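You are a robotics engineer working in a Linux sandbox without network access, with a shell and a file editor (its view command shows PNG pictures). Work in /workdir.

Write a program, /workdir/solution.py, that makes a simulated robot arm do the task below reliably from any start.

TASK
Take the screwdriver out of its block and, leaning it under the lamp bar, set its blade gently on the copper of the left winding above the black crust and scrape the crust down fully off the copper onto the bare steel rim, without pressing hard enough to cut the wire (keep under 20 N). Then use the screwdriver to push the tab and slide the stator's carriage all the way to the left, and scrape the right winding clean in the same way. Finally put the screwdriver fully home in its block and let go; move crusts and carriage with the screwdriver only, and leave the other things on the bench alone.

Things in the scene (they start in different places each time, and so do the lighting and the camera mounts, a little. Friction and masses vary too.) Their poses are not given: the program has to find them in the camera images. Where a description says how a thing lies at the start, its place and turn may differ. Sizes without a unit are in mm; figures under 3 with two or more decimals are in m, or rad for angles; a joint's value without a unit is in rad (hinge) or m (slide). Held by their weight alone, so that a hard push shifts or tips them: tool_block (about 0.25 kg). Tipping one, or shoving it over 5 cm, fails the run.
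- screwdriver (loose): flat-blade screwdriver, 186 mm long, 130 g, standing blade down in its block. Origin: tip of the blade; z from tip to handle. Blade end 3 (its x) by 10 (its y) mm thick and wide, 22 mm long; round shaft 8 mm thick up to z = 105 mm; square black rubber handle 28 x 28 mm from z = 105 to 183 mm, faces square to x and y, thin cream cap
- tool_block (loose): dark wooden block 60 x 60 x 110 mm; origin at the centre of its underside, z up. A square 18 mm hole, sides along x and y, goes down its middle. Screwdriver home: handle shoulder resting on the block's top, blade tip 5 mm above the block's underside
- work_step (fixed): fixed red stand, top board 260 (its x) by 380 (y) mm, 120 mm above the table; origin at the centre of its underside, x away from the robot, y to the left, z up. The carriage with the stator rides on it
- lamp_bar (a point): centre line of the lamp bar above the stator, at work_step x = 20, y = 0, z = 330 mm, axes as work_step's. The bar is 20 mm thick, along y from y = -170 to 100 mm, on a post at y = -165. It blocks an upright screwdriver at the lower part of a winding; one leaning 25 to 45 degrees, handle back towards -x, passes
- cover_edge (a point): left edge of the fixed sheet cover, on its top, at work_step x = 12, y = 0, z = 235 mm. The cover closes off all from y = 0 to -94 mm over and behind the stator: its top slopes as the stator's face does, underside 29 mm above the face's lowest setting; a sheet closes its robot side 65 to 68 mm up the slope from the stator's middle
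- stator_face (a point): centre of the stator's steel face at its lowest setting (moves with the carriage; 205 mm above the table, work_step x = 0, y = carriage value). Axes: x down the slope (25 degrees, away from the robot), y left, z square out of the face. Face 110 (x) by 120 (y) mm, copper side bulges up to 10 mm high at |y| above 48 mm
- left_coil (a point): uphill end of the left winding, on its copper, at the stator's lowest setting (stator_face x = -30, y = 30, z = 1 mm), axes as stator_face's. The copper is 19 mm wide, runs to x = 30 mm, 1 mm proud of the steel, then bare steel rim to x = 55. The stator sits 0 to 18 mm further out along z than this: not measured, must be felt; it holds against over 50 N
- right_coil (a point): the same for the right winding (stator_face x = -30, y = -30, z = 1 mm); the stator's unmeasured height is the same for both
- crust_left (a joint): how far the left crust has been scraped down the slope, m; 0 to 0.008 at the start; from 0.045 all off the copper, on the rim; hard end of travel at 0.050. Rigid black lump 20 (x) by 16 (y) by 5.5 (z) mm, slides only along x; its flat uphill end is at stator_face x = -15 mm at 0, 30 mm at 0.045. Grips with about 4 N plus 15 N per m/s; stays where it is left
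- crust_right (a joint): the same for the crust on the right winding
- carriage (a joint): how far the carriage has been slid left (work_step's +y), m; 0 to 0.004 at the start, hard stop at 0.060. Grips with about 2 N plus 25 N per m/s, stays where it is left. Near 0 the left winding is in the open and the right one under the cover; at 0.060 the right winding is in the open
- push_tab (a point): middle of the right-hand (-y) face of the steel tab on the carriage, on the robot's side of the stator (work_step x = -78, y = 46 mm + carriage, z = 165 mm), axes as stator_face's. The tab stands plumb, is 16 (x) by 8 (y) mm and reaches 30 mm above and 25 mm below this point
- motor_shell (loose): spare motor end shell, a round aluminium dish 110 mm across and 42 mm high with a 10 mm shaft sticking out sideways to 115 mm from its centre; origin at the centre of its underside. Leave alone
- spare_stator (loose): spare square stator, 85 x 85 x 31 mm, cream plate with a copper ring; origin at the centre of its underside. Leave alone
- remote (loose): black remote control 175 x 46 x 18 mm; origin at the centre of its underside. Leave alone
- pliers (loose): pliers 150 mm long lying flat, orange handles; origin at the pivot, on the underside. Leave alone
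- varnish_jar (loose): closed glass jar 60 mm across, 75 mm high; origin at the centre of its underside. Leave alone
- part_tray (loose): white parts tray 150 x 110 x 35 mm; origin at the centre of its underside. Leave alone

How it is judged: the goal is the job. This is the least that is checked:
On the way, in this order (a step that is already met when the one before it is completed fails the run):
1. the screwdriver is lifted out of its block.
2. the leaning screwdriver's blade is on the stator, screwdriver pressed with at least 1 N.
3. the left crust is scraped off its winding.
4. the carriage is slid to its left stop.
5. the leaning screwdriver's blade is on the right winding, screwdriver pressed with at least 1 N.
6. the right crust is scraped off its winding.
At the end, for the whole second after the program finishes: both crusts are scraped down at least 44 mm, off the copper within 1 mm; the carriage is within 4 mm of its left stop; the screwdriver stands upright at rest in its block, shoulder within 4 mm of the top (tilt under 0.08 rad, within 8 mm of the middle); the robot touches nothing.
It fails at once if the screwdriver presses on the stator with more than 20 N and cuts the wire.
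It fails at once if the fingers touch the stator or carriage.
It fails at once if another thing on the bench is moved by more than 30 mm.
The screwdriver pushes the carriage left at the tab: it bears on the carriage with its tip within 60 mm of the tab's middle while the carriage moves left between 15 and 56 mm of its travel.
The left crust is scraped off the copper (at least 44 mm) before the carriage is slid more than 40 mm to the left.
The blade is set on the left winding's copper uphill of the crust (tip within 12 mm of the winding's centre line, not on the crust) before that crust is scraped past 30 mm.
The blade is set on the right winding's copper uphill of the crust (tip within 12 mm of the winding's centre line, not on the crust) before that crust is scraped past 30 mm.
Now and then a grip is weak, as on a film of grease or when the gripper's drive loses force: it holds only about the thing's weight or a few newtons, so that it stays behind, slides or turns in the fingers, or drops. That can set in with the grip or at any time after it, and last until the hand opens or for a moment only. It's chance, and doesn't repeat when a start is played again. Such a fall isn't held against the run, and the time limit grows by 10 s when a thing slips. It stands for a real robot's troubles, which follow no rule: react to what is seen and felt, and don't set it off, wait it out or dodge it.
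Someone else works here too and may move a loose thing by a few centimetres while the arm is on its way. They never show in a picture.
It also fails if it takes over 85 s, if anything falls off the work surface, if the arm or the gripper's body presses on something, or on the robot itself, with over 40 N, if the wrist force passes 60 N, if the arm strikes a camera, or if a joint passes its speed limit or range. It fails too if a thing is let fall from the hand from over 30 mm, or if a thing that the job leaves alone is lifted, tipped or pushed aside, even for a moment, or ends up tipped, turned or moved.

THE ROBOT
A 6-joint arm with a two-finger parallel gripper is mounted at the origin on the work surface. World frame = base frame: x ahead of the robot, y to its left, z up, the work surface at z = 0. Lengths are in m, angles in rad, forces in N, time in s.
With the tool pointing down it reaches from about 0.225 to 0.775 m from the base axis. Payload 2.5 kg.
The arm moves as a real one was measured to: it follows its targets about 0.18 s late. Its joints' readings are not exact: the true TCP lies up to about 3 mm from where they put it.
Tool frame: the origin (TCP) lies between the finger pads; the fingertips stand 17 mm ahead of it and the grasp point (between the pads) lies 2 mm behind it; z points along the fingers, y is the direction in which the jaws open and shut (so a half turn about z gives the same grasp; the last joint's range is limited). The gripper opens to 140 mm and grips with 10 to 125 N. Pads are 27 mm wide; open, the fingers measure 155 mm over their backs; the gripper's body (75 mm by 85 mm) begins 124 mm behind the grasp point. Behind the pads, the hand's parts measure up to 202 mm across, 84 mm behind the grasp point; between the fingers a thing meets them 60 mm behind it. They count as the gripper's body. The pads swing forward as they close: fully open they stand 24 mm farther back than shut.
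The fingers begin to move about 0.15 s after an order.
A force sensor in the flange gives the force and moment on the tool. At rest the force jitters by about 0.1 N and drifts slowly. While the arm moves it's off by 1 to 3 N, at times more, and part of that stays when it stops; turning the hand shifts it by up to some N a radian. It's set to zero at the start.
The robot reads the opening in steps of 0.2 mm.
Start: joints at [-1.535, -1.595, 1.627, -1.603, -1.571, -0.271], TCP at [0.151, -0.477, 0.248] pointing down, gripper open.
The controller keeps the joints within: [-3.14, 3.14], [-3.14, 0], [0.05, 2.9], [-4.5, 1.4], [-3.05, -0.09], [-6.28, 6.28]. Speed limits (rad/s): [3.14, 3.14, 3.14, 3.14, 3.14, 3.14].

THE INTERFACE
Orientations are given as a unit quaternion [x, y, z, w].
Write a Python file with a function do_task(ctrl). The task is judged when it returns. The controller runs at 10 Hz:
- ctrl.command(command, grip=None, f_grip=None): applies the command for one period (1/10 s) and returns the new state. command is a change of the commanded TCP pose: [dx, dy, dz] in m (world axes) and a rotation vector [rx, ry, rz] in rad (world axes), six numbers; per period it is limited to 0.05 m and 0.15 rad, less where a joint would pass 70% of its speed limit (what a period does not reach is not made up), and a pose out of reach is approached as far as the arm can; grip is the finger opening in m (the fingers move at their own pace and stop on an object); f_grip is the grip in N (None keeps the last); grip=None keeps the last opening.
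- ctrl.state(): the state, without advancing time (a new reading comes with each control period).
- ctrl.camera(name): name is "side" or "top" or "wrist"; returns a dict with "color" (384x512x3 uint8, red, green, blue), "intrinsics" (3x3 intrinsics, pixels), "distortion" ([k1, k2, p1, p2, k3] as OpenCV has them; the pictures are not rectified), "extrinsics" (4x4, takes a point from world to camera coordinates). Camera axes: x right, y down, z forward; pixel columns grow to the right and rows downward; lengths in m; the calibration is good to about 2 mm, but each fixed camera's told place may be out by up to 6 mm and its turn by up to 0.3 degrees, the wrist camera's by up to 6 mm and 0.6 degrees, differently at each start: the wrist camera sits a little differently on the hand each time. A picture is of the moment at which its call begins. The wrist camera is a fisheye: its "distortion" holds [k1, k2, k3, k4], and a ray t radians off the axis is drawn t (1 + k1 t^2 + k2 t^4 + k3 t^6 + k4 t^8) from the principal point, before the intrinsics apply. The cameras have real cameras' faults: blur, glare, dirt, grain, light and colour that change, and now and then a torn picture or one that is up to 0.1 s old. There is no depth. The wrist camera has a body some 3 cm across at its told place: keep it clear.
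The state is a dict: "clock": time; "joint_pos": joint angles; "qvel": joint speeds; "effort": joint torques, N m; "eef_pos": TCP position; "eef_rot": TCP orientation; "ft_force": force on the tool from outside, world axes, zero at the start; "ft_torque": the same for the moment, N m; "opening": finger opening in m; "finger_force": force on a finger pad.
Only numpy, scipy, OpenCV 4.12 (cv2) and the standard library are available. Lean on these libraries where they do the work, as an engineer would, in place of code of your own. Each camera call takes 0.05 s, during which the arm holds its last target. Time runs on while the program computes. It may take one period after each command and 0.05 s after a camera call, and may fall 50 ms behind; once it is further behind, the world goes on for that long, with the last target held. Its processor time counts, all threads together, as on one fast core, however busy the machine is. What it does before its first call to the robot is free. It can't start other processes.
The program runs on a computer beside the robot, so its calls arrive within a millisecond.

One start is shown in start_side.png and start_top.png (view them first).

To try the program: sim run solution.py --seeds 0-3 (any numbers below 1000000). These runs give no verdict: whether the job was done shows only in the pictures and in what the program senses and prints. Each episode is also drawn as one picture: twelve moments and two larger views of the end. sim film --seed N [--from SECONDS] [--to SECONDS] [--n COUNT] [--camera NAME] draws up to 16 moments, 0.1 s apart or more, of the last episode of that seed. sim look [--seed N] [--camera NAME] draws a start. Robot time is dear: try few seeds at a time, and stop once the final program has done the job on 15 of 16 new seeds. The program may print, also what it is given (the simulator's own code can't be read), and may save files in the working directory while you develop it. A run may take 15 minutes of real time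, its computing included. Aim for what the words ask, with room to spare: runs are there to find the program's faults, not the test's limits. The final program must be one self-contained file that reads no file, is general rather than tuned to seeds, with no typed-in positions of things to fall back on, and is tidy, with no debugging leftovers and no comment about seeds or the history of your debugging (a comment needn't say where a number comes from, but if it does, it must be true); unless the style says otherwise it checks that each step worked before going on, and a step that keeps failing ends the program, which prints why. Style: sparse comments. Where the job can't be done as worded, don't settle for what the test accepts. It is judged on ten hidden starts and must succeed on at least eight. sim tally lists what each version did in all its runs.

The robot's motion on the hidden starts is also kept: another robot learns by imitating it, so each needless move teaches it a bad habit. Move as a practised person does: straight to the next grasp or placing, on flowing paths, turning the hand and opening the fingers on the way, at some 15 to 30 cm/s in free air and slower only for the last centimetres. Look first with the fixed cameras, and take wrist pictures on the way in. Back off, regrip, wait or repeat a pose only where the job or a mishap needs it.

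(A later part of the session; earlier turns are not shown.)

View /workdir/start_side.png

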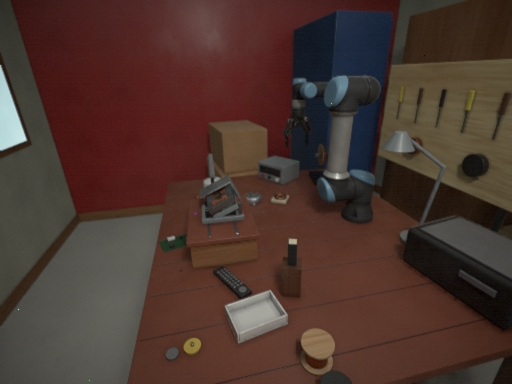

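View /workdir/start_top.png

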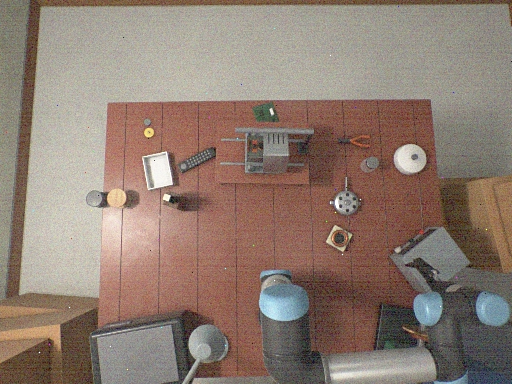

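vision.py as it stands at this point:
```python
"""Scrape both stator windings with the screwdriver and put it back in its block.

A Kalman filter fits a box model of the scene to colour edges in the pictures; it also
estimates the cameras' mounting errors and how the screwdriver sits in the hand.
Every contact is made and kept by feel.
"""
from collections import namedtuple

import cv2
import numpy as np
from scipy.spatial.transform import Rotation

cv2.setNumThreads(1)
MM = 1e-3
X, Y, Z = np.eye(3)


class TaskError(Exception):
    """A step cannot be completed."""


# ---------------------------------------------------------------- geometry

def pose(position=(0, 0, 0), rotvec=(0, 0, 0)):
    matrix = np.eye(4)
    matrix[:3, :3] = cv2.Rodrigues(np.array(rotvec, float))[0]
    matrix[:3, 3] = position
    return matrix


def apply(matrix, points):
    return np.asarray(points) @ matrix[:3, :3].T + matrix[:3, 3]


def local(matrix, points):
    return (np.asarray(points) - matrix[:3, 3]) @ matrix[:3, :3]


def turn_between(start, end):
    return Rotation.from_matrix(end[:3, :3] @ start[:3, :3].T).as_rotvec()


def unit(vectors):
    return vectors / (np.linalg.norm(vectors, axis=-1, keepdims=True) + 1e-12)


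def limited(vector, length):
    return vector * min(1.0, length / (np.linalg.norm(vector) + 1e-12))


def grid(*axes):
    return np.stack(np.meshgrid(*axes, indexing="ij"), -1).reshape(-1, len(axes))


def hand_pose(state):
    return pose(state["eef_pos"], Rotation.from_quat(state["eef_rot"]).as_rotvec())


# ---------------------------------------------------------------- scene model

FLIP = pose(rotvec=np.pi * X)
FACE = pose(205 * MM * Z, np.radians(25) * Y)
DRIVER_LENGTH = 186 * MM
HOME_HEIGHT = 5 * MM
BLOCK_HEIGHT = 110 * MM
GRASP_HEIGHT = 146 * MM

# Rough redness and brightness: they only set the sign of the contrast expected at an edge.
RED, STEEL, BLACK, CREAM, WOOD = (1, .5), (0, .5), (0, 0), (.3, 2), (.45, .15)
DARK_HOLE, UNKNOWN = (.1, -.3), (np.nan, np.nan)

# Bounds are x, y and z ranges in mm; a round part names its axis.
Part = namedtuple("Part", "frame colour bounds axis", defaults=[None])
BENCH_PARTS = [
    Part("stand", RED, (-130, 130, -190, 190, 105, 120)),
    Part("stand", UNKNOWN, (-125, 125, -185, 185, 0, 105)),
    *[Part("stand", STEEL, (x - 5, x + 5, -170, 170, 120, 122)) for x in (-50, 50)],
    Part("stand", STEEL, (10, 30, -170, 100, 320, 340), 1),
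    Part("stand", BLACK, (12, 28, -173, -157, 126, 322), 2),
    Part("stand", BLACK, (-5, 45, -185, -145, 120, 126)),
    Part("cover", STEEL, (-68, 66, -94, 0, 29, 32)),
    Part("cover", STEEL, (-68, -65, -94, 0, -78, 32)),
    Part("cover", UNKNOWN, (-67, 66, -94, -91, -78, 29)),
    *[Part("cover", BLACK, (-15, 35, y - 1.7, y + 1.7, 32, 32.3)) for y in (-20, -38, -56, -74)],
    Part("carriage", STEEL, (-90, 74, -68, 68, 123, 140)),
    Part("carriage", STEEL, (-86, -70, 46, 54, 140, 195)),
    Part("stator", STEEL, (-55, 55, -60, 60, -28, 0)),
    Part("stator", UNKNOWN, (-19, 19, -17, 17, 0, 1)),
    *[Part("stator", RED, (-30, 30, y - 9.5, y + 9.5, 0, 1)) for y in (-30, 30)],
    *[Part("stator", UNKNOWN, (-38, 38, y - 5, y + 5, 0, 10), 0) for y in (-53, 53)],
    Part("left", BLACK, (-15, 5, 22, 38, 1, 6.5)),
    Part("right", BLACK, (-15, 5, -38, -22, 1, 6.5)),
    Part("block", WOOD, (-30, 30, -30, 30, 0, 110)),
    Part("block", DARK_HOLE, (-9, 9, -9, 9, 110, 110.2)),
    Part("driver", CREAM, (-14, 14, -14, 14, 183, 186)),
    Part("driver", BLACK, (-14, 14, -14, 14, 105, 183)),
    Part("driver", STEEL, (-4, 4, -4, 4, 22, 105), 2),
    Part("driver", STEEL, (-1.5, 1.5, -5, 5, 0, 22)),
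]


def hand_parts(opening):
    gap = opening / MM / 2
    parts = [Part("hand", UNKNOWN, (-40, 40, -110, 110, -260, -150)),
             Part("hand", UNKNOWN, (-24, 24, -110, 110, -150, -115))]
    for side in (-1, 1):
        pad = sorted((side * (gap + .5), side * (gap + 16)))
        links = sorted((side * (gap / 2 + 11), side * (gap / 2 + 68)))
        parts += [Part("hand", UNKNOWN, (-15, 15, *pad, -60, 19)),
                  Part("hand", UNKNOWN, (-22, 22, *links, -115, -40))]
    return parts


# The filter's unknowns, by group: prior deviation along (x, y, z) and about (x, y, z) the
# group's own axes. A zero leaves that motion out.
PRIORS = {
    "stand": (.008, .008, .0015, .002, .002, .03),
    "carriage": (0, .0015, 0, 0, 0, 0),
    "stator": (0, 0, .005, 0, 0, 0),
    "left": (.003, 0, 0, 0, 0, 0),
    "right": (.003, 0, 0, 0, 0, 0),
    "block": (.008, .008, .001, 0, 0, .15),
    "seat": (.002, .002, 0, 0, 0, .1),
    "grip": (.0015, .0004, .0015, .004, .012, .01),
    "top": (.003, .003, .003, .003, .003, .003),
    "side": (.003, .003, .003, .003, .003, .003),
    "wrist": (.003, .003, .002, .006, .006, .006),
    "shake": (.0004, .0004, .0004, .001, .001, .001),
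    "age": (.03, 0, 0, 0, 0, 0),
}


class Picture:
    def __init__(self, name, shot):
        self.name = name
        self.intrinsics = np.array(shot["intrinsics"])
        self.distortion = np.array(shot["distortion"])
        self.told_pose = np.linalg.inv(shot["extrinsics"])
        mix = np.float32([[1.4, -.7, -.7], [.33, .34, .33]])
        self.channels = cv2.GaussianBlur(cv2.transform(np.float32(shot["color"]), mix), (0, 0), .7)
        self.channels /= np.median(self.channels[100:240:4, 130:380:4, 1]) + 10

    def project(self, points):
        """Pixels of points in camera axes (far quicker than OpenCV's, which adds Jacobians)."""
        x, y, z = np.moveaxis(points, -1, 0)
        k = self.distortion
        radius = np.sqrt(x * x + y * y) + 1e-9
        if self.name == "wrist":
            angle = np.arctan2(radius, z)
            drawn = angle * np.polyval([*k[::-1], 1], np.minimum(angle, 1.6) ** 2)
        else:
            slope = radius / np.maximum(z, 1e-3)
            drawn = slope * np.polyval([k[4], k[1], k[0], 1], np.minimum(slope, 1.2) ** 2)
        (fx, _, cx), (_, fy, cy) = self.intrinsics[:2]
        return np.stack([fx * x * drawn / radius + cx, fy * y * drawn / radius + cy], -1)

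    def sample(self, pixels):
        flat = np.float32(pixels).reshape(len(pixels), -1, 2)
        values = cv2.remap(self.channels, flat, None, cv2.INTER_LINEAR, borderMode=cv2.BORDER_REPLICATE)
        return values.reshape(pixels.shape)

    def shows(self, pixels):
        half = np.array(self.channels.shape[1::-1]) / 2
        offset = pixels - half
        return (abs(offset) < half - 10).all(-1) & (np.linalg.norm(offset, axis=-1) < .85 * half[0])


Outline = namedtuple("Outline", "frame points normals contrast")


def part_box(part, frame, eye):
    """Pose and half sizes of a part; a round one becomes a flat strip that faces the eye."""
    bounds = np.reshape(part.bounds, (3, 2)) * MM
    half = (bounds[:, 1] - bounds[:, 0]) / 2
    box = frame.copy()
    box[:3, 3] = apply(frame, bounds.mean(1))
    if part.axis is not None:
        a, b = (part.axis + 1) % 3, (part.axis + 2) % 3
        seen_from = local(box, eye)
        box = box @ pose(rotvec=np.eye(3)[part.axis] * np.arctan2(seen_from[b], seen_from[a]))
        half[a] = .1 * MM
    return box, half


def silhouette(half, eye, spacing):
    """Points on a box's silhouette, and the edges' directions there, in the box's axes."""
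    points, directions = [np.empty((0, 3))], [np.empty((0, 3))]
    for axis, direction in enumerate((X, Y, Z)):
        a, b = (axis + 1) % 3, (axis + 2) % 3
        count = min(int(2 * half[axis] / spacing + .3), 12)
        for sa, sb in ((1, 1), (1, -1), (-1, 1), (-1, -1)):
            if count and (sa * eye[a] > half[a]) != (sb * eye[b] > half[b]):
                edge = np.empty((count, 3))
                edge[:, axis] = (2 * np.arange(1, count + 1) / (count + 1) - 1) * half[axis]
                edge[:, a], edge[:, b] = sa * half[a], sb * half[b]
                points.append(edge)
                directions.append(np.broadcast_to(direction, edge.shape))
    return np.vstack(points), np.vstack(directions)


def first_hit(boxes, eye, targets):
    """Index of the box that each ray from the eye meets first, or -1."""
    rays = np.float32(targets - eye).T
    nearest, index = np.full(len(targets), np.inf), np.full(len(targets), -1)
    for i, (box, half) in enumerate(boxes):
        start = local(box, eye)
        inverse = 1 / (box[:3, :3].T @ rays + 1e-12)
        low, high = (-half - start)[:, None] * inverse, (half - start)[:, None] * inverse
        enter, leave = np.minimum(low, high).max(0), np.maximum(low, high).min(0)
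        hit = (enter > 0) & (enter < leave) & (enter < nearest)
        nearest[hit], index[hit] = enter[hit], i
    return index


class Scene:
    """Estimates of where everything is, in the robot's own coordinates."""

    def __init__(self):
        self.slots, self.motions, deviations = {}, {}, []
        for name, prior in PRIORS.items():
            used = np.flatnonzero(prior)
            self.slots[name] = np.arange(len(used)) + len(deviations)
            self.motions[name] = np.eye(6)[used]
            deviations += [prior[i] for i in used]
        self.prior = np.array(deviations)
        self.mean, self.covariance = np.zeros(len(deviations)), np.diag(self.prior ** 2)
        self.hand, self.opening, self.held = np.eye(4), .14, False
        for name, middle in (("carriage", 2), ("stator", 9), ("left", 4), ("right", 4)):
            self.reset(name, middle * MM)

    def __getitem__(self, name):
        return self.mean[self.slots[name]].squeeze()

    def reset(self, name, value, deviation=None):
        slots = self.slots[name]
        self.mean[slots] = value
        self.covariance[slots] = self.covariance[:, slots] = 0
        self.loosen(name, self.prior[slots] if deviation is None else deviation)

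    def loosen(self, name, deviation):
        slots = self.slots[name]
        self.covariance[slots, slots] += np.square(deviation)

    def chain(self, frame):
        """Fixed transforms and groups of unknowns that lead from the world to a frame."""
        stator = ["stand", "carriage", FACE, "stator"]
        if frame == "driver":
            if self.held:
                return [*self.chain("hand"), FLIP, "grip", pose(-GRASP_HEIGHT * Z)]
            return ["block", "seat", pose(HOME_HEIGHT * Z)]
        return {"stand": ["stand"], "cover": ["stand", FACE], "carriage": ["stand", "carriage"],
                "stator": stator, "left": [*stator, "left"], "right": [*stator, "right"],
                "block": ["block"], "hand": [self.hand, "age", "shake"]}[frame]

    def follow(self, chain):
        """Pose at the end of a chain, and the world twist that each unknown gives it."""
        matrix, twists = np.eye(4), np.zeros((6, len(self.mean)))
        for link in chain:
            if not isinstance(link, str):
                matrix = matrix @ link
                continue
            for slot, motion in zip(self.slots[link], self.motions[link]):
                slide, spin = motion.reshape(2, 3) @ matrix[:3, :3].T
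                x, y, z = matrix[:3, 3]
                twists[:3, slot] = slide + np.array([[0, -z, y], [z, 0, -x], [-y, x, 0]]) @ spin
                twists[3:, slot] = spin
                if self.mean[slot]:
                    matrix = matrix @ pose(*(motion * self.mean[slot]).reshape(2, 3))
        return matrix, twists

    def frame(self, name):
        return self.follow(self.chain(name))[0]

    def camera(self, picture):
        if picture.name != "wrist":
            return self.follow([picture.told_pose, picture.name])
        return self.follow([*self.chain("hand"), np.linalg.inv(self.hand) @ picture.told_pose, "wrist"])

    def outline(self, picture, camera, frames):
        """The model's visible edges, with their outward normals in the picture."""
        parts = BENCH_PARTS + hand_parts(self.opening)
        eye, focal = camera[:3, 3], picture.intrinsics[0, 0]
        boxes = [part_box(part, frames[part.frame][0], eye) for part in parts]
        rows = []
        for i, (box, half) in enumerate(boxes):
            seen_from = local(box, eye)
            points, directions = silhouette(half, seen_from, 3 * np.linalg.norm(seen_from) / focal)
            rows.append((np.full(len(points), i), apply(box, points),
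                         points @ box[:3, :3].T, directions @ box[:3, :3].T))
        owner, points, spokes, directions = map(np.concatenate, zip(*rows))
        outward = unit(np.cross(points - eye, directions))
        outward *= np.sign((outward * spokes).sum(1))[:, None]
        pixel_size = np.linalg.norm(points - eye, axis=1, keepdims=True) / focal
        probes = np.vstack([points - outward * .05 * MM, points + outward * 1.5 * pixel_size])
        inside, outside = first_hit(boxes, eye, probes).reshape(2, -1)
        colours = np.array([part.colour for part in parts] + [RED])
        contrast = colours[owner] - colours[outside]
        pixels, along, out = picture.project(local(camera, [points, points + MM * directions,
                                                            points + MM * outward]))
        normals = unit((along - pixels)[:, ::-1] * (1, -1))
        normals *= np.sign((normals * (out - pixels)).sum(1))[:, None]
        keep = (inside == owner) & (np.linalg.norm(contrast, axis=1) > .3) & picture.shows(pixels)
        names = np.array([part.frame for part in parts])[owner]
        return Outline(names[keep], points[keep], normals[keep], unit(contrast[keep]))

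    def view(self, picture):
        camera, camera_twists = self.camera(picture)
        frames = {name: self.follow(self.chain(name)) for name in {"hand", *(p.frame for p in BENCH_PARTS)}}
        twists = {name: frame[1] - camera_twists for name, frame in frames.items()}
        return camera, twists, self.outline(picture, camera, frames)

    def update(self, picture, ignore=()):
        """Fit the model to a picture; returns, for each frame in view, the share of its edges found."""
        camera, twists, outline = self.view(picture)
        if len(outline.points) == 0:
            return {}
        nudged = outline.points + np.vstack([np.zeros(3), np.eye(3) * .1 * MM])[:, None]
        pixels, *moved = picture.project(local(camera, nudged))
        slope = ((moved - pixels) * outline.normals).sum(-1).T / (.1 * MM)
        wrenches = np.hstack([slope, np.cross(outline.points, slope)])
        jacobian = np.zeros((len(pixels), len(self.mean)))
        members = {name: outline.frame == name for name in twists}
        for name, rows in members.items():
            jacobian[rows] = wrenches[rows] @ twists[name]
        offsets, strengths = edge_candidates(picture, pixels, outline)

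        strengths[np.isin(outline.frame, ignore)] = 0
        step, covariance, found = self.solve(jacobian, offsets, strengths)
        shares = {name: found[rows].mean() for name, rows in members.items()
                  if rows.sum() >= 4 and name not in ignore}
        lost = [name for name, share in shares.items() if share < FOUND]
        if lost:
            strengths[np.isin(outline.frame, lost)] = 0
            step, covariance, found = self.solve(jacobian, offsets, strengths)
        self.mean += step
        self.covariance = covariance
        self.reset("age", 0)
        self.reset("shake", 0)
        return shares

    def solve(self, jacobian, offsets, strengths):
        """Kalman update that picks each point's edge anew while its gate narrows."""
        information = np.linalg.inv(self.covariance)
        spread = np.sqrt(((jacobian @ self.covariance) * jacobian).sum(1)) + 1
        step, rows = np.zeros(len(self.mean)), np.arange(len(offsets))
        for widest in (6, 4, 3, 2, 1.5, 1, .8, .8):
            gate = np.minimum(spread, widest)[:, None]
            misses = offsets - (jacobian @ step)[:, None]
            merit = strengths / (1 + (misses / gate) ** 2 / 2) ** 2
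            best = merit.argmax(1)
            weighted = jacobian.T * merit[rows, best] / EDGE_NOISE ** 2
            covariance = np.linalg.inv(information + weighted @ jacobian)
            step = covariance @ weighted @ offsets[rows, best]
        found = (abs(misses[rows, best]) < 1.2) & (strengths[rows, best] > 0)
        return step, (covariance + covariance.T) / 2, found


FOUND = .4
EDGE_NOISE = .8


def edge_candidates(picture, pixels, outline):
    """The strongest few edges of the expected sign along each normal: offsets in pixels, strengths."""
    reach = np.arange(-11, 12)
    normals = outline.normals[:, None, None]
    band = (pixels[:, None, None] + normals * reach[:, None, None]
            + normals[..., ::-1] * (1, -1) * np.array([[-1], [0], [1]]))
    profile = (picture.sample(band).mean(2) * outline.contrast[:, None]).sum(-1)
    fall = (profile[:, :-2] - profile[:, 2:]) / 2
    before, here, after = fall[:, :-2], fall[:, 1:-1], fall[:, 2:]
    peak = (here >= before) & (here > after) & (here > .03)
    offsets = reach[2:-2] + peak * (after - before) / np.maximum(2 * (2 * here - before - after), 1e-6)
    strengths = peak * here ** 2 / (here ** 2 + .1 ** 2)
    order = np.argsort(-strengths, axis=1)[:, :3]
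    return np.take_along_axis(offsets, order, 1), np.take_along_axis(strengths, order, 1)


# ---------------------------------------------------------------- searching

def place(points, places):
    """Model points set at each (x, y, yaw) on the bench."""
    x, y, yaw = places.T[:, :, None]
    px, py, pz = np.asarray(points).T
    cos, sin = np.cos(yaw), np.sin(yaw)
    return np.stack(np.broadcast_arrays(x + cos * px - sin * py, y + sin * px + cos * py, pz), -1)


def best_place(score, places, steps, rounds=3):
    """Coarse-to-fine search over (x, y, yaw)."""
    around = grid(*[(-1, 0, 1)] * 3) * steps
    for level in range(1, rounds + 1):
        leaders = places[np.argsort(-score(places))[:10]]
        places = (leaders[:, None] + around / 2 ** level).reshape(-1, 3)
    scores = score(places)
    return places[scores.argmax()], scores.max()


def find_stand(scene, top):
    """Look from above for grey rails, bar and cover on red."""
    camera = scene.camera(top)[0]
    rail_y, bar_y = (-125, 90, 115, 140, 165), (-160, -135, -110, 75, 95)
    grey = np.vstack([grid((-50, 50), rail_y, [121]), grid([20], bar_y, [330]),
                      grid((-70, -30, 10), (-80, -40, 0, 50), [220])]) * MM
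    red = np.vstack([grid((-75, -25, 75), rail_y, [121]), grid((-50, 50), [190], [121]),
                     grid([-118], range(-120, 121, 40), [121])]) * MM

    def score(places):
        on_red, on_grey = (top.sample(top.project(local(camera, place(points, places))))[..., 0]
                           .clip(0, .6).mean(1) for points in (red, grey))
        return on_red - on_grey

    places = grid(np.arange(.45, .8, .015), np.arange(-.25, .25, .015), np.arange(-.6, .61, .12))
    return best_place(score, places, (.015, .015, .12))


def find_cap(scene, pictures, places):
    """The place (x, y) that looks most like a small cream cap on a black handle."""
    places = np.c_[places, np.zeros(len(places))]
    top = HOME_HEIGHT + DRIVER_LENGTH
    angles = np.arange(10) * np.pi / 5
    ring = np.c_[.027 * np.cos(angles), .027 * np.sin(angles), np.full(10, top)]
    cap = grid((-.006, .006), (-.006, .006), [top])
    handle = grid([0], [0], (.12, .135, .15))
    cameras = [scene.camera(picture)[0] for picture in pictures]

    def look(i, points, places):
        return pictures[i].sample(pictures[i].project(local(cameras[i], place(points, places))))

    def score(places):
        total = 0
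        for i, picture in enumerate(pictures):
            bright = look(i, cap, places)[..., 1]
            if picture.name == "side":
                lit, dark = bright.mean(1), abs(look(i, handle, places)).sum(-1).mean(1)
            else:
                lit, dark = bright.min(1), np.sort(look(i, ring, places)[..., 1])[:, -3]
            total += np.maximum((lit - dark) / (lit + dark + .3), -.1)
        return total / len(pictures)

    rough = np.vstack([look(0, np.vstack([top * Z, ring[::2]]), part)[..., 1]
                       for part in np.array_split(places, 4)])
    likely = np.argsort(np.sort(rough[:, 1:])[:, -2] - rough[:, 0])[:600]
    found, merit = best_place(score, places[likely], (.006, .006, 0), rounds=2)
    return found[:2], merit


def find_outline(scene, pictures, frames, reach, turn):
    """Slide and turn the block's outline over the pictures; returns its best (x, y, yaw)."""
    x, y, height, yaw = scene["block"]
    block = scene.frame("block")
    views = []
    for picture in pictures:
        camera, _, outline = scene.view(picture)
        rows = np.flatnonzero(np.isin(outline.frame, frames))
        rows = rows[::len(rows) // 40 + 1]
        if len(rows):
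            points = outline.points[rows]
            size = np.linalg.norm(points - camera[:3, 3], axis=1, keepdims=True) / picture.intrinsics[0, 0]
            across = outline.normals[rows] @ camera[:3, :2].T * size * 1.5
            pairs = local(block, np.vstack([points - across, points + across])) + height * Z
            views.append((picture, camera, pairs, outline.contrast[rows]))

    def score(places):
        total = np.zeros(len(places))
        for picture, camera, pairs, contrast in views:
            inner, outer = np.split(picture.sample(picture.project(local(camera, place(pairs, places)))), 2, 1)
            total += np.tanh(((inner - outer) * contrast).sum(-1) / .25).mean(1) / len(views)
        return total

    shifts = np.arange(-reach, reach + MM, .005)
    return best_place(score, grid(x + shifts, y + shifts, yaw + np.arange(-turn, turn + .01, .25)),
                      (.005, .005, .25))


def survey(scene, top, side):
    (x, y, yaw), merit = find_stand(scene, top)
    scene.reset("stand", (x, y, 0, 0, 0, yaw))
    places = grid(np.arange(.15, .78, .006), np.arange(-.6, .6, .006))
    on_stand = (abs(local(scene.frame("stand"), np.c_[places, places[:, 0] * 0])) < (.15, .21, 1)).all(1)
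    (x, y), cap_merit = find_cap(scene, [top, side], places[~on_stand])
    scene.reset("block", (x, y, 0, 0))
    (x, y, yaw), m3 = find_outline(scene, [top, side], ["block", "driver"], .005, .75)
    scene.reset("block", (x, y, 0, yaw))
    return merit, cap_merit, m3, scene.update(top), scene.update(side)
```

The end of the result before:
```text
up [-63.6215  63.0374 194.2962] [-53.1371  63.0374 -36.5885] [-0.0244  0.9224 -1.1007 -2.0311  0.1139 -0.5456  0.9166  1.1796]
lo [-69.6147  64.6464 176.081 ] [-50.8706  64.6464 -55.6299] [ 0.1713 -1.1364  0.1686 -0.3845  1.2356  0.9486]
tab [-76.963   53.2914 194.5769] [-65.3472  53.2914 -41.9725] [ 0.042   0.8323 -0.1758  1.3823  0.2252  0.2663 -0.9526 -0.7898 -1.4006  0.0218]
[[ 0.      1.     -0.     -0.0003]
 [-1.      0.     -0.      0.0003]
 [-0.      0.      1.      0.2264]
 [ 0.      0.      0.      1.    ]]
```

```bash
cd /workdir; python3 - <<'E'
s=open('vision.py').read()
s=s.replace('(-14, 14, -14, 14, 183, 186)','(-12, 12, -12, 12, 183, 186)')
s=s.replace("count = min(int(2 * half[axis] / spacing + .3), 12)","seen_length = 2 * half[axis] * np.hypot(eye[a], eye[b]) / np.linalg.norm(eye)\n        count = min(int(seen_length / spacing + .5), 14)")
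s=s.replace("            if count and (sa","            if count and (sa")
s=s.replace('"wrist": (.003, .003, .002, .006, .006, .006)','"wrist": (.003, .003, .002, .007, .007, .01)')
s=s.replace("if rows.sum() >= 4","if rows.sum() >= 3")
open('vision.py','w').write(s)
E
cat > control.py <<'E'


# ---------------------------------------------------------------- moving

PERIOD = .1
SPEED, ACCELERATION = .27, .55
TURN_RADIUS = .3  # a radian of turn counts as this much path
GRIP_FORCE = 110
OPEN = 64 * MM
LINKS = ((.1625, 0, 1), (0, -.425, 0), (0, -.3922, 0), (.1333, 0, 1), (.0997, 0, -1), (.0996, 0, 0))


def joint_steps(state, step):
    """How far each joint turns for a small step of the TCP."""
    link, columns = pose(rotvec=np.pi * Z), []
    for angle, (offset, length, twist) in zip(state["joint_pos"], LINKS):
        axis = link[:3, 2]
        columns.append(np.r_[np.cross(axis, state["eef_pos"] - link[:3, 3]), axis])
        link = link @ pose(offset * Z, angle * Z) @ pose(length * X, twist * np.pi / 2 * X)
    return np.linalg.lstsq(np.transpose(columns), step, rcond=None)[0]


def rounded(knots, radii):
    """A polyline with its corners cut by Bezier arcs, as a fixed number of samples."""
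    t = np.linspace(0, 1, 12)[:, None]
    samples = [knots[:1]]
    for i in range(1, len(knots) - 1):
        back = limited((knots[i - 1] - knots[i]) * (.9 if i == 1 else .49), radii[i - 1])
        ahead = limited((knots[i + 1] - knots[i]) * (.9 if i == len(knots) - 2 else .49), radii[i - 1])
        samples.append(knots[i] + (1 - t) ** 2 * back + t ** 2 * ahead)
    return np.vstack(samples + [knots[-1:]])


class Arm:
    def __init__(self, ctrl, scene):
        self.ctrl, self.scene = ctrl, scene
        self.state = ctrl.state()
        self.target = scene.hand = hand_pose(self.state)
        self.forces = [np.zeros(3)]
        self.opening = None
        self.speed = 0.0
        self.interval = PERIOD

    def force(self, count=1):
        return np.median(self.forces[-count:], axis=0)

    def picture(self, name="wrist"):
        return Picture(name, self.ctrl.camera(name))

    def send(self, goal):
        """Command one period towards a hand pose, no further than the controller will accept."""
        step = np.r_[goal[:3, 3] - self.target[:3, 3], turn_between(self.target, goal)]
        step /= max(1, np.linalg.norm(step[:3]) / .048, np.linalg.norm(step[3:]) / .145,
                    abs(joint_steps(self.state, step)).max() / .17)
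        position = self.target[:3, 3] + step[:3]
        self.target = pose(rotvec=step[3:]) @ self.target
        self.target[:3, 3] = position
        state = self.ctrl.command(step, self.opening, GRIP_FORCE)
        self.interval = state["clock"] - self.state["clock"]
        self.state = state
        self.forces.append(np.array(state["ft_force"]))
        self.scene.move_hand(hand_pose(state), state["opening"], self.interval)

    def nudge(self, shift):
        self.send(pose(shift) @ self.target)

    def hold(self, periods=1):
        self.speed = 0.0
        for _ in range(periods):
            self.send(self.target)

    def travel(self, route, speed=SPEED, end_speed=0.0, watch=None):
        """Flow along route(), a list of (pose, corner radius) that is asked for anew each period.

        The poses are the screwdriver's, held or imagined in the hand. Stops early, returning
        False, when watch() is true.
        """
        in_hand = self.scene.in_hand()
        start = self.target @ in_hand

        def coordinates():
            correction = np.linalg.inv(self.scene.in_hand()) @ in_hand
            poses = [start] + [waypoint @ correction for waypoint, _ in route()]
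            return np.array([np.r_[p[:3, 3], TURN_RADIUS * turn_between(start, p)] for p in poses])

        knots, radii, progress = coordinates(), [radius for _, radius in route()], 0.0
        while True:
            change = coordinates() - knots
            knots += [limited(.6 * row, .015) for row in change]
            path = rounded(knots, radii)
            index = np.arange(len(path))
            arc = np.r_[0, np.cumsum(np.linalg.norm(np.diff(path, axis=0), axis=1) + 1e-9)]
            done = np.interp(progress, index, arc)
            interval = min(self.interval, 1.5 * PERIOD)
            gain = ACCELERATION * interval
            braking = np.sqrt(end_speed ** 2 + ACCELERATION * (arc[-1] - done) + gain ** 2 / 16) - gain / 4
            self.speed = min(max(speed, self.speed - gain), self.speed + gain, max(braking, .015))
            done = min(done + self.speed * interval, arc[-1])
            progress = np.interp(done, arc, index)
            point = np.array([np.interp(progress, index, column) for column in path.T])
            goal = pose(rotvec=point[3:] / TURN_RADIUS) @ start
            goal[:3, 3] = point[:3]
            goal = goal @ np.linalg.inv(in_hand)
            self.send(goal)
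            if watch and watch():
                self.speed = 0.0
                return False
            if done == arc[-1] and np.allclose(self.target, goal, atol=1e-4):
                return True


# ---------------------------------------------------------------- the job

LEAN, TAB_LEAN = np.radians(31), np.radians(12)
PRESS = 3.5
WINDING_Y = {"left": 30 * MM, "right": -30 * MM}


class Job:
    def __init__(self, ctrl):
        self.scene = Scene()
        self.arm = Arm(ctrl, self.scene)

    def look(self):
        self.shares = self.scene.update(self.arm.picture())

    def tip(self, frame):
        return local(self.scene.frame(frame), self.scene.frame("driver")[:3, 3])

    def on_stand(self, position, lean):
        return self.scene.frame("stand") @ pose(position, -lean * Y)

    def over_block(self, height):
        return self.scene.frame("block") @ pose(height * Z)

    def corner(self):
        """Where to pass the end of the lamp bar between the block and the stator."""
        x, y, _ = local(self.scene.frame("stand"), self.scene.frame("block")[:3, 3])
        return self.on_stand((min(-.085, .6 * x - .03), .14 if y > 0 else -.17, .27), .5 * LEAN), .1

    def take(self):
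        arm, scene = self.arm, self.scene
        here, there = arm.target[:3, 3], scene.frame("block")[:3, 3]
        detour = []
        if local(scene.frame("stand"), there)[1] > 0:
            for y in (-.1, .16):
                p = apply(scene.frame("stand"), (-.15, y, .15))
                direct = np.interp(p[1], (here[1], there[1]), (here[0], there[0]))
                p[0] = max(min(p[0], direct), .31)
                share = (p[1] - here[1]) / (there[1] - here[1])
                now = arm.target @ scene.in_hand()
                w = pose(rotvec=share * turn_between(now, scene.frame("driver"))) @ now
                w[:3, 3] = p
                detour.append((w, .15))
        arm.opening = OPEN
        arm.travel(lambda: [*detour, (pose(.125 * Z) @ scene.frame("driver"), .05), (scene.frame("driver"), 0)], watch=self.look)
        arm.opening = 0
        for _ in range(15):
            before = arm.state["opening"]
            arm.hold()
            if arm.state["finger_force"] > 5 and before - arm.state["opening"] < .0005:
                break
        scene.grasp()

    def scrape(self, side, lead):
        arm, scene = self.arm, self.scene
        slant = LEAN - np.radians(10)
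        back = np.array([-np.sin(slant), 0, np.cos(slant)])

        def above(distance):
            x = -.0235 + scene[side] / 2
            spot = local(scene.frame("stand"), apply(scene.frame("stator"), (x, WINDING_Y[side], .0022)))
            return self.on_stand(spot + distance * back, LEAN)

        arm.travel(lambda: [*lead, (above(.085), .045), (above(.008), 0)], end_speed=.01, watch=self.look)
        stator = scene.frame("stator")
        along, normal = stator[:3, 0], stator[:3, 2]
        down = -scene.frame("stand")[:3, :3] @ back
        for _ in range(4):
            arm.nudge(down * .0006)
            self.look()
        zero = arm.force(3)
        for _ in range(50):
            arm.nudge(down * .0006)
            f = (arm.force() - zero) @ stator[:3, :3]
            print('T', arm.state["clock"], (self.tip("stator") * 1000).round(1), f.round(1))
            if f[2] > 1.5:
                break
        for i in range(70):
            x = self.tip("stator")[0]
            arm.nudge(along * (.002 if x < .022 else .0006) + normal * np.clip((f[2] - PRESS) * .00005, -.0004, .001))
            f = (arm.force() - zero) @ stator[:3, :3]
            print('S', arm.state["clock"], (self.tip("stator") * 1000).round(1), f.round(1), (local(scene.frame("stator"), (arm.target @ scene.in_hand())[:3, 3]) * 1000).round(1))
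            if i % 4 == 0:
                arm.picture()
            if np.linalg.norm(f) > 11 or x > .04:
                break
        scene.reset(side, .049)
        now = arm.target @ scene.in_hand()
        arm.speed = 0
        return [(now @ pose(.045 * Z), .03)]

    def slide(self, lead):
        arm, scene = self.arm, self.scene
        arm.travel(lambda: [*lead, (self.on_stand((-.095, .028, .285), TAB_LEAN), .05), (self.on_stand((-.079, .03, .18), TAB_LEAN), 0)], watch=self.look)
        stand = scene.frame("stand")
        arm.hold(3)
        zero = arm.force(2)
        for i in range(60):
            y = self.tip("stand")[1]
            arm.nudge(stand[:3, 1] * (.004 if y < .083 else .0008))
            f = (arm.force() - zero) @ stand[:3, :3]
            print('C', arm.state["clock"], (self.tip("stand") * 1000).round(1), f.round(1))
            if i % 4 == 0:
                arm.picture()
            if np.linalg.norm(f) > 8 or y > .11:
                break
        scene.reset("carriage", .059, .002)
        arm.speed = 0
        return [(self.on_stand((-.082, .092, .195), TAB_LEAN), .02), (self.on_stand((-.095, .075, .27), TAB_LEAN * 1.5), .04)]

    def put_back(self, lead):
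        arm, scene = self.arm, self.scene
        arm.travel(lambda: [*lead, (self.on_stand((-.06, .03, .305), LEAN), .045), self.corner(), (self.over_block(.19), .06), (self.over_block(.118), 0)], end_speed=.02, watch=self.look)
        zero = arm.force(3)

        def blocked():
            self.look()
            return (arm.force() - zero)[2] > 6
        arm.travel(lambda: [(self.over_block(.095), 0)], speed=.03, end_speed=.03, watch=blocked) and arm.travel(lambda: [(self.over_block(.007), 0)], watch=blocked)
        arm.hold(3)
        arm.opening = OPEN
        arm.hold(6)
        now = arm.target @ scene.in_hand()
        arm.travel(lambda: [(pose(.08 * Z) @ now, 0)])
        arm.picture()

    def run(self):
        survey(self.scene, self.arm.picture("top"), self.arm.picture("side"))
        self.take()
        lead = self.scrape("left", [(self.over_block(.19), .06), self.corner()])
        lead = self.slide(lead)
        lead = self.scrape("right", lead)
        self.put_back(lead)


def do_task(ctrl):
    try:
        Job(ctrl).run()
    except TaskError as error:
        print(f"Stopped: {error}")
E
python3 - <<'E'
s=open('/workdir/vision.py').read()
s=s.replace('''    def chain(self, frame):''','''    def move_hand(self, hand, opening, interval):
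        """Take a new hand pose. Its reading errs differently as it moves, so the scene may drift."""
        motion = np.array([hand[:3, 3] - self.hand[:3, 3], turn_between(self.hand, hand)]) @ hand[:3, :3]
        self.motions["age"] = -motion.reshape(1, 6) / interval
        drift = .002 * np.sqrt(np.linalg.norm(motion * [[1], [.3]]))
        self.loosen("stand", drift * np.array([1, 1, 1, 1.5, 1.5, 1.5]))
        self.loosen("block", drift)
        self.hand, self.opening = hand, opening

    def in_hand(self):
        """The screwdriver's pose in the hand, or the pose it is meant to get there."""
        return self.follow([FLIP, *(["grip"] if self.held else []), pose(-GRASP_HEIGHT * Z)])[0]

    def grasp(self):
        x, _, z = local(self.hand @ FLIP, apply(self.frame("driver"), GRASP_HEIGHT * Z))
        self.reset("grip", (x, 0, z, 0, 0, 0))
        self.held = True

    def chain(self, frame):''')
open('/workdir/vision.py','w').write(s)
E
cat > rec.py <<'E'

import pickle,copy,traceback
np.set_printoptions(suppress=True,linewidth=200)
_do=do_task
class _C:
    def __init__(s,c): s.c=c;s.log=[];s.pics=[];s.job=None
    def state(s): return s.c.state()
    def command(s,*a,**k):
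        r=s.c.command(*a,**k);s.log.append((s.job.arm.target.copy(),r));return r
    def camera(s,n):
        r=s.c.camera(n);sc=s.job.scene
        s.pics.append(dict(r,name=n,t=s.job.arm.state['clock'],pre=_snap(sc)));return r
def _snap(sc):
    return {k:(v.copy() if hasattr(v,'copy') else v) for k,v in sc.__dict__.items()}
def do_task(ctrl):
    c=_C(ctrl);i0=Job.__init__;u0=Scene.update
    def init(self,ct): c.job=self;i0(self,ct)
    def upd(self,*a,**k):
        r=u0(self,*a,**k);c.pics[-1]['post']=_snap(self);c.pics[-1]['shares']=r;return r
    Job.__init__=init;Scene.update=upd
    try: _do(c)
    except Exception: print(traceback.format_exc())
    finally:
        Job.__init__=i0;Scene.update=u0
        fn='d/r_%d.pkl'%int(abs(c.pics[0]['extrinsics'][0][3])*1e7)
        print('FILE',fn,'end',c.log[-1][1]['clock'] if c.log else 0);pickle.dump((c.pics,c.log),open(fn,'wb'))
E
cat > go.sh <<'E'
cat vision.py control.py > solution.py; cat solution.py rec.py $2 > dev.py
sim run dev.py --seeds $1 > out.txt
awk '/^seed [0-9]+:/{s=$2+0} /FILE/{system("mv "$2" d/r"s".pkl")}' out.txt; cat out.txt
E
sh go.sh 3
```

```text
seed 3: stopped at 35.50 s: the program stopped with an error, or used up its computing time (35.5 s, 0.05 s of it while the program computed)
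  peaks (forces smoothed over 0.04 s; joint_speed as a share of its limit): {'wrist_N': 16.36, 'joint_speed': 0.37}
  printed:
    T 7.35 [-26.   30.1   6.1] [-0.2 -0.1 -0.2]
    T 7.45 [-25.6  30.1   5.8] [-0.2  0.1 -0. ]
    T 7.55 [-25.3  30.1   5.5] [ 0.2 -0.1 -0.3]
    T 7.65 [-24.8  30.1   5.1] [-0.1 -0.3  0. ]
    T 7.75 [-24.4  30.1   4.7] [ 0. -0. -0.]
    T 7.85 [-24.   30.1   4.3] [ 0.  -0.3  0. ]
    T 7.95 [-23.6  30.    3.8] [-0.2  0.1  0.1]
    T 8.05 [-23.1  30.1   3.4] [ 0.1 -0.1  0.2]
    T 8.15 [-22.7  30.1   3. ] [-0.  -0.1  0. ]
    T 8.25 [-22.3  30.1   2.5] [ 0.   0.1 -0.2]
    T 8.35 [-21.8  30.1   2.3] [ 0.1 -0.1  0.8]
    T 8.45 [-21.4  30.1   2.1] [-0.2 -0.1  1.3]
    T 8.55 [-20.9  30.    1.8] [-0.2 -0.2  1.8]
    S 8.65 [-20.3  30.1   1.7] [-0.5  0.2  2.7] [-18.2  30.1   0.8]
    S 8.8 [-18.7  30.    1.4] [-0.8  0.3  2.8] [-16.2  30.1   0.8]
    S 8.9 [-17.3  30.1   1.5] [-0.4 -0.1  2.7] [-14.2  30.1   0.8]
    S 9.0 [-15.5  30.1   1.4] [-0.  -0.2  3.1] [-12.2  30.1   0.7]
    S 9.1 [-13.6  30.    1.4] [-0.1  0.3  3.3] [-10.2  30.1   0.7]
    S 9.25 [-11.   30.    1.3] [-1.1  0.1  3.3] [-8.2 30.1  0.7]
    S 9.35 [-9.4 30.   1.3] [-1.1  0.1  3. ] [-6.2 30.1  0.7]
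    S 9.45 [-7.5 30.1  1.3] [-1.1 -0.3  3.3] [-4.2 30.1  0.6]
    S 9.55 [-5.6 30.   1.5] [-5.3 -0.2  5.4] [-2.2 30.1  0.6]
    S 9.7 [-3.1 30.   1.6] [-5.3 -0.1  4.7] [-0.2 30.1  0.7]
    S 9.8 [-1.5 30.   1.6] [-5.2  0.1  4.8] [ 1.8 30.1  0.8]
    S 9.9 [ 0.4 30.   1.7] [-5.2 -0.3  4.9] [ 3.8 30.1  0.9]
    S 10.0 [ 2.3 30.   1.7] [-5.  -0.1  4.2] [ 5.8 30.1  0.9]
    S 10.15 [ 4.9 30.   1.7] [-4.9 -0.   4.2] [ 7.8 30.1  1. ]
    S 10.25 [ 6.5 30.   1.8] [-4.9 -0.5  4.1] [ 9.8 30.1  1. ]
    S 10.35 [ 8.3 30.   1.8] [-5.2 -0.3  3.9] [11.8 30.1  1. ]
    S 10.45 [10.3 30.   1.8] [-5.4 -0.1  3.7] [13.8 30.1  1. ]
    S 10.6 [12.9 30.   1.8] [-5.  -0.1  4. ] [15.8 30.1  1.1]
    S 10.7 [14.5 30.   1.8] [-4.7 -0.3  4. ] [17.8 30.1  1.1]
    S 10.8 [16.3 30.   1.8] [-5.2 -0.   4. ] [19.8 30.1  1.1]
    S 10.9 [18.3 30.   1.8] [-5.1 -0.5  3.8] [21.8 30.1  1.1]
    S 11.05 [20.9 29.9  1.8] [-5.  -0.2  4.1] [23.8 30.1  1.1]
    S 11.15 [22.5 30.   1.9] [-4.7 -0.5  3.9] [25.8 30.1  1.2]
    S 11.25 [24.3 29.9  1.9] [-5.1  0.   3.7] [26.4 30.1  1.2]
    S 11.35 [25.5 29.9  1.9] [-4.8 -0.1  3.8] [27.  30.1  1.2]
    S 11.5 [26.6 29.9  1.9] [-4.8 -0.1  3.5] [27.6 30.1  1.2]
    S 11.6 [27.2 30.   1.9] [-4.8 -0.4  3.5] [28.2 30.1  1.2]
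    S 11.7 [27.7 29.9  1.9] [-4.9 -0.3  3.7] [28.8 30.1  1.2]
    S 11.8 [28.3 29.9  1.9] [-4.9 -0.2  3.4] [29.4 30.1  1.2]
    S 11.95 [29.1 29.9  1.9] [-4.3 -0.1  3.6] [30.  30.1  1.2]
    S 12.05 [29.6 30.   1.9] [-4.7 -0.4  3.5] [30.6 30.1  1.2]
    S 12.15 [30.1 29.9  2. ] [-4.8 -0.3  3.8] [31.2 30.1  1.2]
    S 12.25 [30.7 29.9  1.9] [-4.7 -0.3  3.9] [31.8 30.1  1.2]
    S 12.4 [31.5 30.   1.9] [-4.7 -0.4  4. ] [32.4 30.1  1.3]
    S 12.5 [32.  29.9  1.9] [-4.7 -0.4  3.8] [33.  30.1  1.3]
    S 12.6 [32.5 29.9  2. ] [-4.7 -0.2  3.8] [33.6 30.1  1.3]
    S 12.7 [33.1 29.9  2. ] [-4.8 -0.2  3.5] [34.2 30.1  1.3]
    S 12.85 [33.9 29.9  2. ] [-4.8 -0.5  3.5] [34.8 30.1  1.3]
    S 12.95 [34.4 29.9  2. ] [-4.4 -0.2  3.5] [35.4 30.1  1.3]
    S 13.05 [34.9 29.9  1.9] [-4.6 -0.3  3.6] [36.  30.1  1.3]
    S 13.15 [35.5 29.9  2. ] [-4.5 -0.4  3.5] [36.6 30.1  1.3]
    S 13.3 [36.3 29.9  2. ] [-4.9 -0.5  3.5] [37.2 30.1  1.3]
    S 13.4 [36.8 29.9  2. ] [-4.8 -0.4  3.7] [37.8 30.1  1.3]
    S 13.5 [37.3 29.9  2. ] [-4.4 -0.1  3.6] [38.4 30.1  1.3]
    S 13.6 [37.9 30.   1.7] [-2.8 -0.1  1.9] [39.  30.1  1.3]
    S 13.75 [38.7 30.   1.5] [-3.5 -0.2  2.2] [39.6 30.1  1.3]
    S 13.85 [39.2 30.   1.4] [-4.1 -0.3  2.1] [40.2 30.1  1.2]
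    S 13.95 [39.7 30.1  1.5] [-4.5  0.2  2.3] [40.8 30.1  1.1]
    S 14.05 [40.3 30.   1.4] [-4.8  0.3  2.4] [41.4 30.1  1.1]
    S 14.2 [41.1 30.   1.3] [-4.4  0.3  2.2] [42.  30.1  1. ]
    C 16.4 [-79.4  30.2 179.9] [-0.5 -0.6  0. ]
    C 16.55 [-79.4  32.9 179.9] [ 0.1 -0.3 -0.4]
    C 16.65 [-79.3  35.7 179.9] [-0.4 -0.3  0. ]
    C 16.75 [-79.4  39.2 179.9] [ 0.2 -0.6 -0.6]
    C 16.85 [-79.3  43.  179.9] [ 0.2  0.1 -0.9]
    C 17.0 [-79.3  47.6 179.9] [ 0.1 -2.5 -0.1]
    C 17.1 [-79.3  50.8 179.9] [ 0.3 -2.8  0.1]
    C 17.2 [-79.3  54.4 179.9] [ 0.5 -2.7 -0.3]
    C 17.3 [-79.3  58.3 179.9] [ 0.4 -3.4 -0.6]
    C 17.45 [-79.3  63.6 180. ] [ 0.2 -2.9 -0.6]
    C 17.55 [-79.3  66.8 180. ] [-0.2 -3.4 -0.2]
    C 17.65 [-79.3  70.4 180. ] [ 0.5 -3.5 -0.2]
    C 17.75 [-79.3  74.3 180. ] [ 0.7 -3.5  0.2]
    C 17.9 [-79.3  79.6 180. ] [-0.2 -2.9 -0.2]
    C 18.0 [-79.2  82.7 180. ] [ 0.7 -3.3  0.3]
    C 18.1 [-79.2  86.4 180. ] [-0.6 -3.1  0.2]
    C 18.2 [-79.2  90.2 180. ] [ 0.8 -3.1  0.1]
    C 18.35 [-79.2  93.4 180. ] [ 0.6 -1.9  0.3]
    C 18.45 [-79.3  94.4 180. ] [ 0.6 -2.2 -0.1]
    C 18.55 [-79.2  95.2 180. ] [ 0.8 -2.3 -0.3]
    C 18.65 [-79.3  96.  180. ] [ 0.6 -2.2 -0.1]
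    C 18.8 [-79.3  97.1 180. ] [ 0.3 -2.1 -0.1]
    C 18.9 [-79.3  97.7 180. ] [ 0.6 -2.3  0. ]
    C 19.0 [-79.3  98.5 180. ] [ 0.4 -2.3 -0.1]
    C 19.1 [-79.3  99.3 180. ] [ 0.4 -2.4 -0.2]
    C 19.25 [-79.3 100.3 180. ] [ 0.4 -2.5  0.2]
    C 19.35 [-79.3 100.9 180. ] [ 0.  -2.6  0.2]
    C 19.45 [-79.3 101.4 180. ] [ 0.  -4.5  0.4]
    C 19.55 [-79.2 101.7 180. ] [ 0.5 -6.2  0.4]
    C 19.7 [-79.2 102.2 180. ] [ 0.3 -8.5  0.9]
    T 22.05 [-27.1 -30.3   6.2] [ 0.4 -0.  -0.2]
    T 22.15 [-26.7 -30.3   5.9] [ 0.2 -0.3 -0.1]
    T 22.25 [-26.4 -30.3   5.5] [ 0.1  0.1 -0.1]
    T 22.35 [-25.9 -30.3   5.1] [-0.2  0.3  0.1]
    T 22.45 [-25.5 -30.3   4.7] [-0.3 -0.1  0.1]
    T 22.55 [-25.1 -30.3   4.3] [ 0.3 -0.3  0.2]
    T 22.65 [-24.7 -30.3   3.9] [ 0.  -0.3  0.4]
    T 22.75 [-24.2 -30.3   3.5] [0.4 0.1 0.2]
    T 22.85 [-23.8 -30.3   3.1] [0.2 0.1 0.5]
    T 22.95 [-23.3 -30.3   2.9] [-0.1 -0.1  1.5]
    T 23.05 [-22.9 -30.3   2.7] [ 0.1 -0.2  1.7]
    S 23.15 [-22.3 -30.3   2.5] [ 0.  -0.1  2.3] [-20.1 -30.3   1.8]
    S 23.3 [-20.7 -30.3   2.3] [ 0.4 -0.   2.6] [-18.1 -30.3   1.7]
    S 23.4 [-19.2 -30.3   2.3] [-0.  -0.4  2.7] [-16.1 -30.3   1.6]
    S 23.5 [-17.5 -30.3   2.2] [ 0.1 -0.3  2.5] [-14.1 -30.3   1.6]
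    S 23.6 [-15.5 -30.3   2.2] [-0.1 -0.2  2.7] [-12.1 -30.3   1.6]
    S 23.75 [-12.9 -30.3   2.1] [-0.4  0.   3. ] [-10.1 -30.3   1.5]
    S 23.85 [-11.3 -30.3   2.1] [-0.6  0.3  2.9] [ -8.1 -30.3   1.5]
    S 23.95 [ -9.5 -30.3   2.4] [-5.2  0.4  4.9] [ -6.1 -30.3   1.5]
    S 24.05 [ -7.7 -30.3   2.4] [-4.4  0.2  5.1] [ -4.1 -30.3   1.5]
    S 24.2 [ -5.1 -30.3   2.4] [-4.7 -0.1  4.4] [ -2.1 -30.3   1.6]
    S 24.3 [ -3.4 -30.3   2.4] [-5.1  0.2  4.3] [ -0.1 -30.3   1.7]
    S 24.4 [ -1.6 -30.3   2.5] [-5.1  0.   4.2] [  1.9 -30.3   1.7]
    S 24.5 [  0.3 -30.3   2.5] [-5.2 -0.1  4.5] [  3.9 -30.3   1.7]
    S 24.65 [  2.9 -30.3   2.5] [-4.4 -0.2  4.5] [  5.9 -30.3   1.8]
    S 24.75 [  4.5 -30.3   2.6] [-4.7 -0.3  4.2] [  7.9 -30.3   1.8]
    S 24.85 [  6.4 -30.3   2.6] [-4.6 -0.1  3.8] [  9.9 -30.3   1.9]
    S 24.95 [  8.3 -30.4   2.6] [-5.1 -0.1  4.3] [ 11.9 -30.3   1.9]
    S 25.1 [ 10.9 -30.3   2.6] [-4.7  0.3  4.1] [ 13.9 -30.3   1.9]
    S 25.2 [ 12.5 -30.3   2.6] [-5.1  0.1  4. ] [ 15.9 -30.3   1.9]
    S 25.3 [ 14.4 -30.4   2.7] [-4.7 -0.2  4.1] [ 17.9 -30.3   2. ]
    S 25.4 [ 16.3 -30.3   2.6] [-4.8  0.   4. ] [ 19.9 -30.3   2. ]
    S 25.55 [ 18.9 -30.4   2.6] [-4.6  0.   4. ] [ 21.9 -30.3   2. ]
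    S 25.65 [ 20.5 -30.4   2.7] [-4.7 -0.3  3.9] [ 23.9 -30.3   2. ]
    S 25.75 [ 22.4 -30.3   2.7] [-4.8  0.2  3.7] [ 25.9 -30.3   2.1]
    S 25.85 [ 24.2 -30.4   2.7] [-4.4 -0.7  4.1] [ 26.5 -30.3   2.1]
    S 26.0 [ 25.9 -30.4   2.7] [-4.3 -0.1  3.4] [ 27.1 -30.3   2.1]
    S 26.1 [ 26.5 -30.3   2.8] [-4.2  0.2  3.3] [ 27.7 -30.3   2.1]
    S 26.2 [ 27.1 -30.3   2.7] [-4.5 -0.   3.6] [ 28.3 -30.3   2.1]
    S 26.3 [ 27.7 -30.4   2.8] [-4.4 -0.   3.5] [ 28.9 -30.3   2.1]
    S 26.45 [ 28.5 -30.3   2.8] [-4.3 -0.   3.6] [ 29.5 -30.3   2.1]
    S 26.55 [ 29.  -30.4   2.7] [-4.6 -0.2  3.6] [ 30.1 -30.3   2.1]
    S 26.65 [ 29.6 -30.4   2.7] [-4.6 -0.3  3.4] [ 30.7 -30.3   2.1]
    S 26.75 [ 30.2 -30.3   2.8] [-4.4 -0.3  3.7] [ 31.3 -30.3   2.1]
    S 26.9 [ 30.9 -30.4   2.7] [-4.6 -0.4  3.4] [ 31.9 -30.3   2.1]
    S 27.0 [ 31.4 -30.4   2.7] [-4.3 -0.6  3.7] [ 32.5 -30.3   2.1]
    S 27.1 [ 32.  -30.4   2.8] [-4.4 -0.2  3.5] [ 33.1 -30.3   2.1]
    S 27.2 [ 32.6 -30.4   2.8] [-4.6 -0.5  3.2] [ 33.7 -30.3   2.1]
    S 27.35 [ 33.3 -30.3   2.8] [-4.7 -0.2  3.6] [ 34.3 -30.3   2.1]
    S 27.45 [ 33.8 -30.4   2.8] [-4.6 -0.3  3.2] [ 34.9 -30.3   2.1]
    S 27.55 [ 34.4 -30.3   2.8] [-4.6 -0.2  2.9] [ 35.5 -30.3   2.1]
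    S 27.65 [ 34.9 -30.3   2.7] [-4.6 -0.7  3.3] [ 36.1 -30.3   2.1]
    S 27.8 [ 35.7 -30.3   2.5] [-2.9 -0.4  2.5] [ 36.7 -30.3   2. ]
    S 27.9 [ 36.2 -30.3   2.4] [-2.7 -0.2  1.9] [ 37.3 -30.3   2. ]
    S 28.0 [ 36.8 -30.3   2.2] [-3.2 -0.5  1.9] [ 37.9 -30.3   1.9]
    S 28.1 [ 37.3 -30.3   2.2]Traceback (most recent call last):
      File "/workdir/dev.py", line 780, in do_task
        print('FILE',fn,'end',c.log[-1][1]['clock'] if c.log else 0);pickle.dump((c.pics,c.log),open(fn,'wb'))
                                                                     ~~~~~~~~~~~^^^^^^^^^^^^^^^^^^^^^^^^^^^^^^
    OSError: [Errno 27] File too large
     [-4.2 -0.5  2.1] [ 38.5 -30.3   1.8]
    S 28.25 [ 38.1 -30.3   2.1] [-4.2 -0.6  2.3] [ 39.1 -30.3   1.8]
    S 28.35 [ 38.6 -30.3   2.1] [-4.3 -0.3  2.8] [ 39.7 -30.3   1.7]
    S 28.45 [ 39.1 -30.3   2.1] [-4.  -0.   2.6] [ 40.3 -30.3   1.7]
    S 28.55 [ 39.7 -30.3   2.3] [-9.3  0.   4.7] [ 40.9 -30.3   1.6]
    S 28.7 [ 40.3 -30.3   2.7] [-15.2   0.2   6.6] [ 41.5 -30.3   1.7]
    FILE d/r_694113.pkl end 35.45
seed 3 drawn, picture: /workdir/pics/film_22_3.png
1 run
mv: cannot stat 'if': No such file or directory
```

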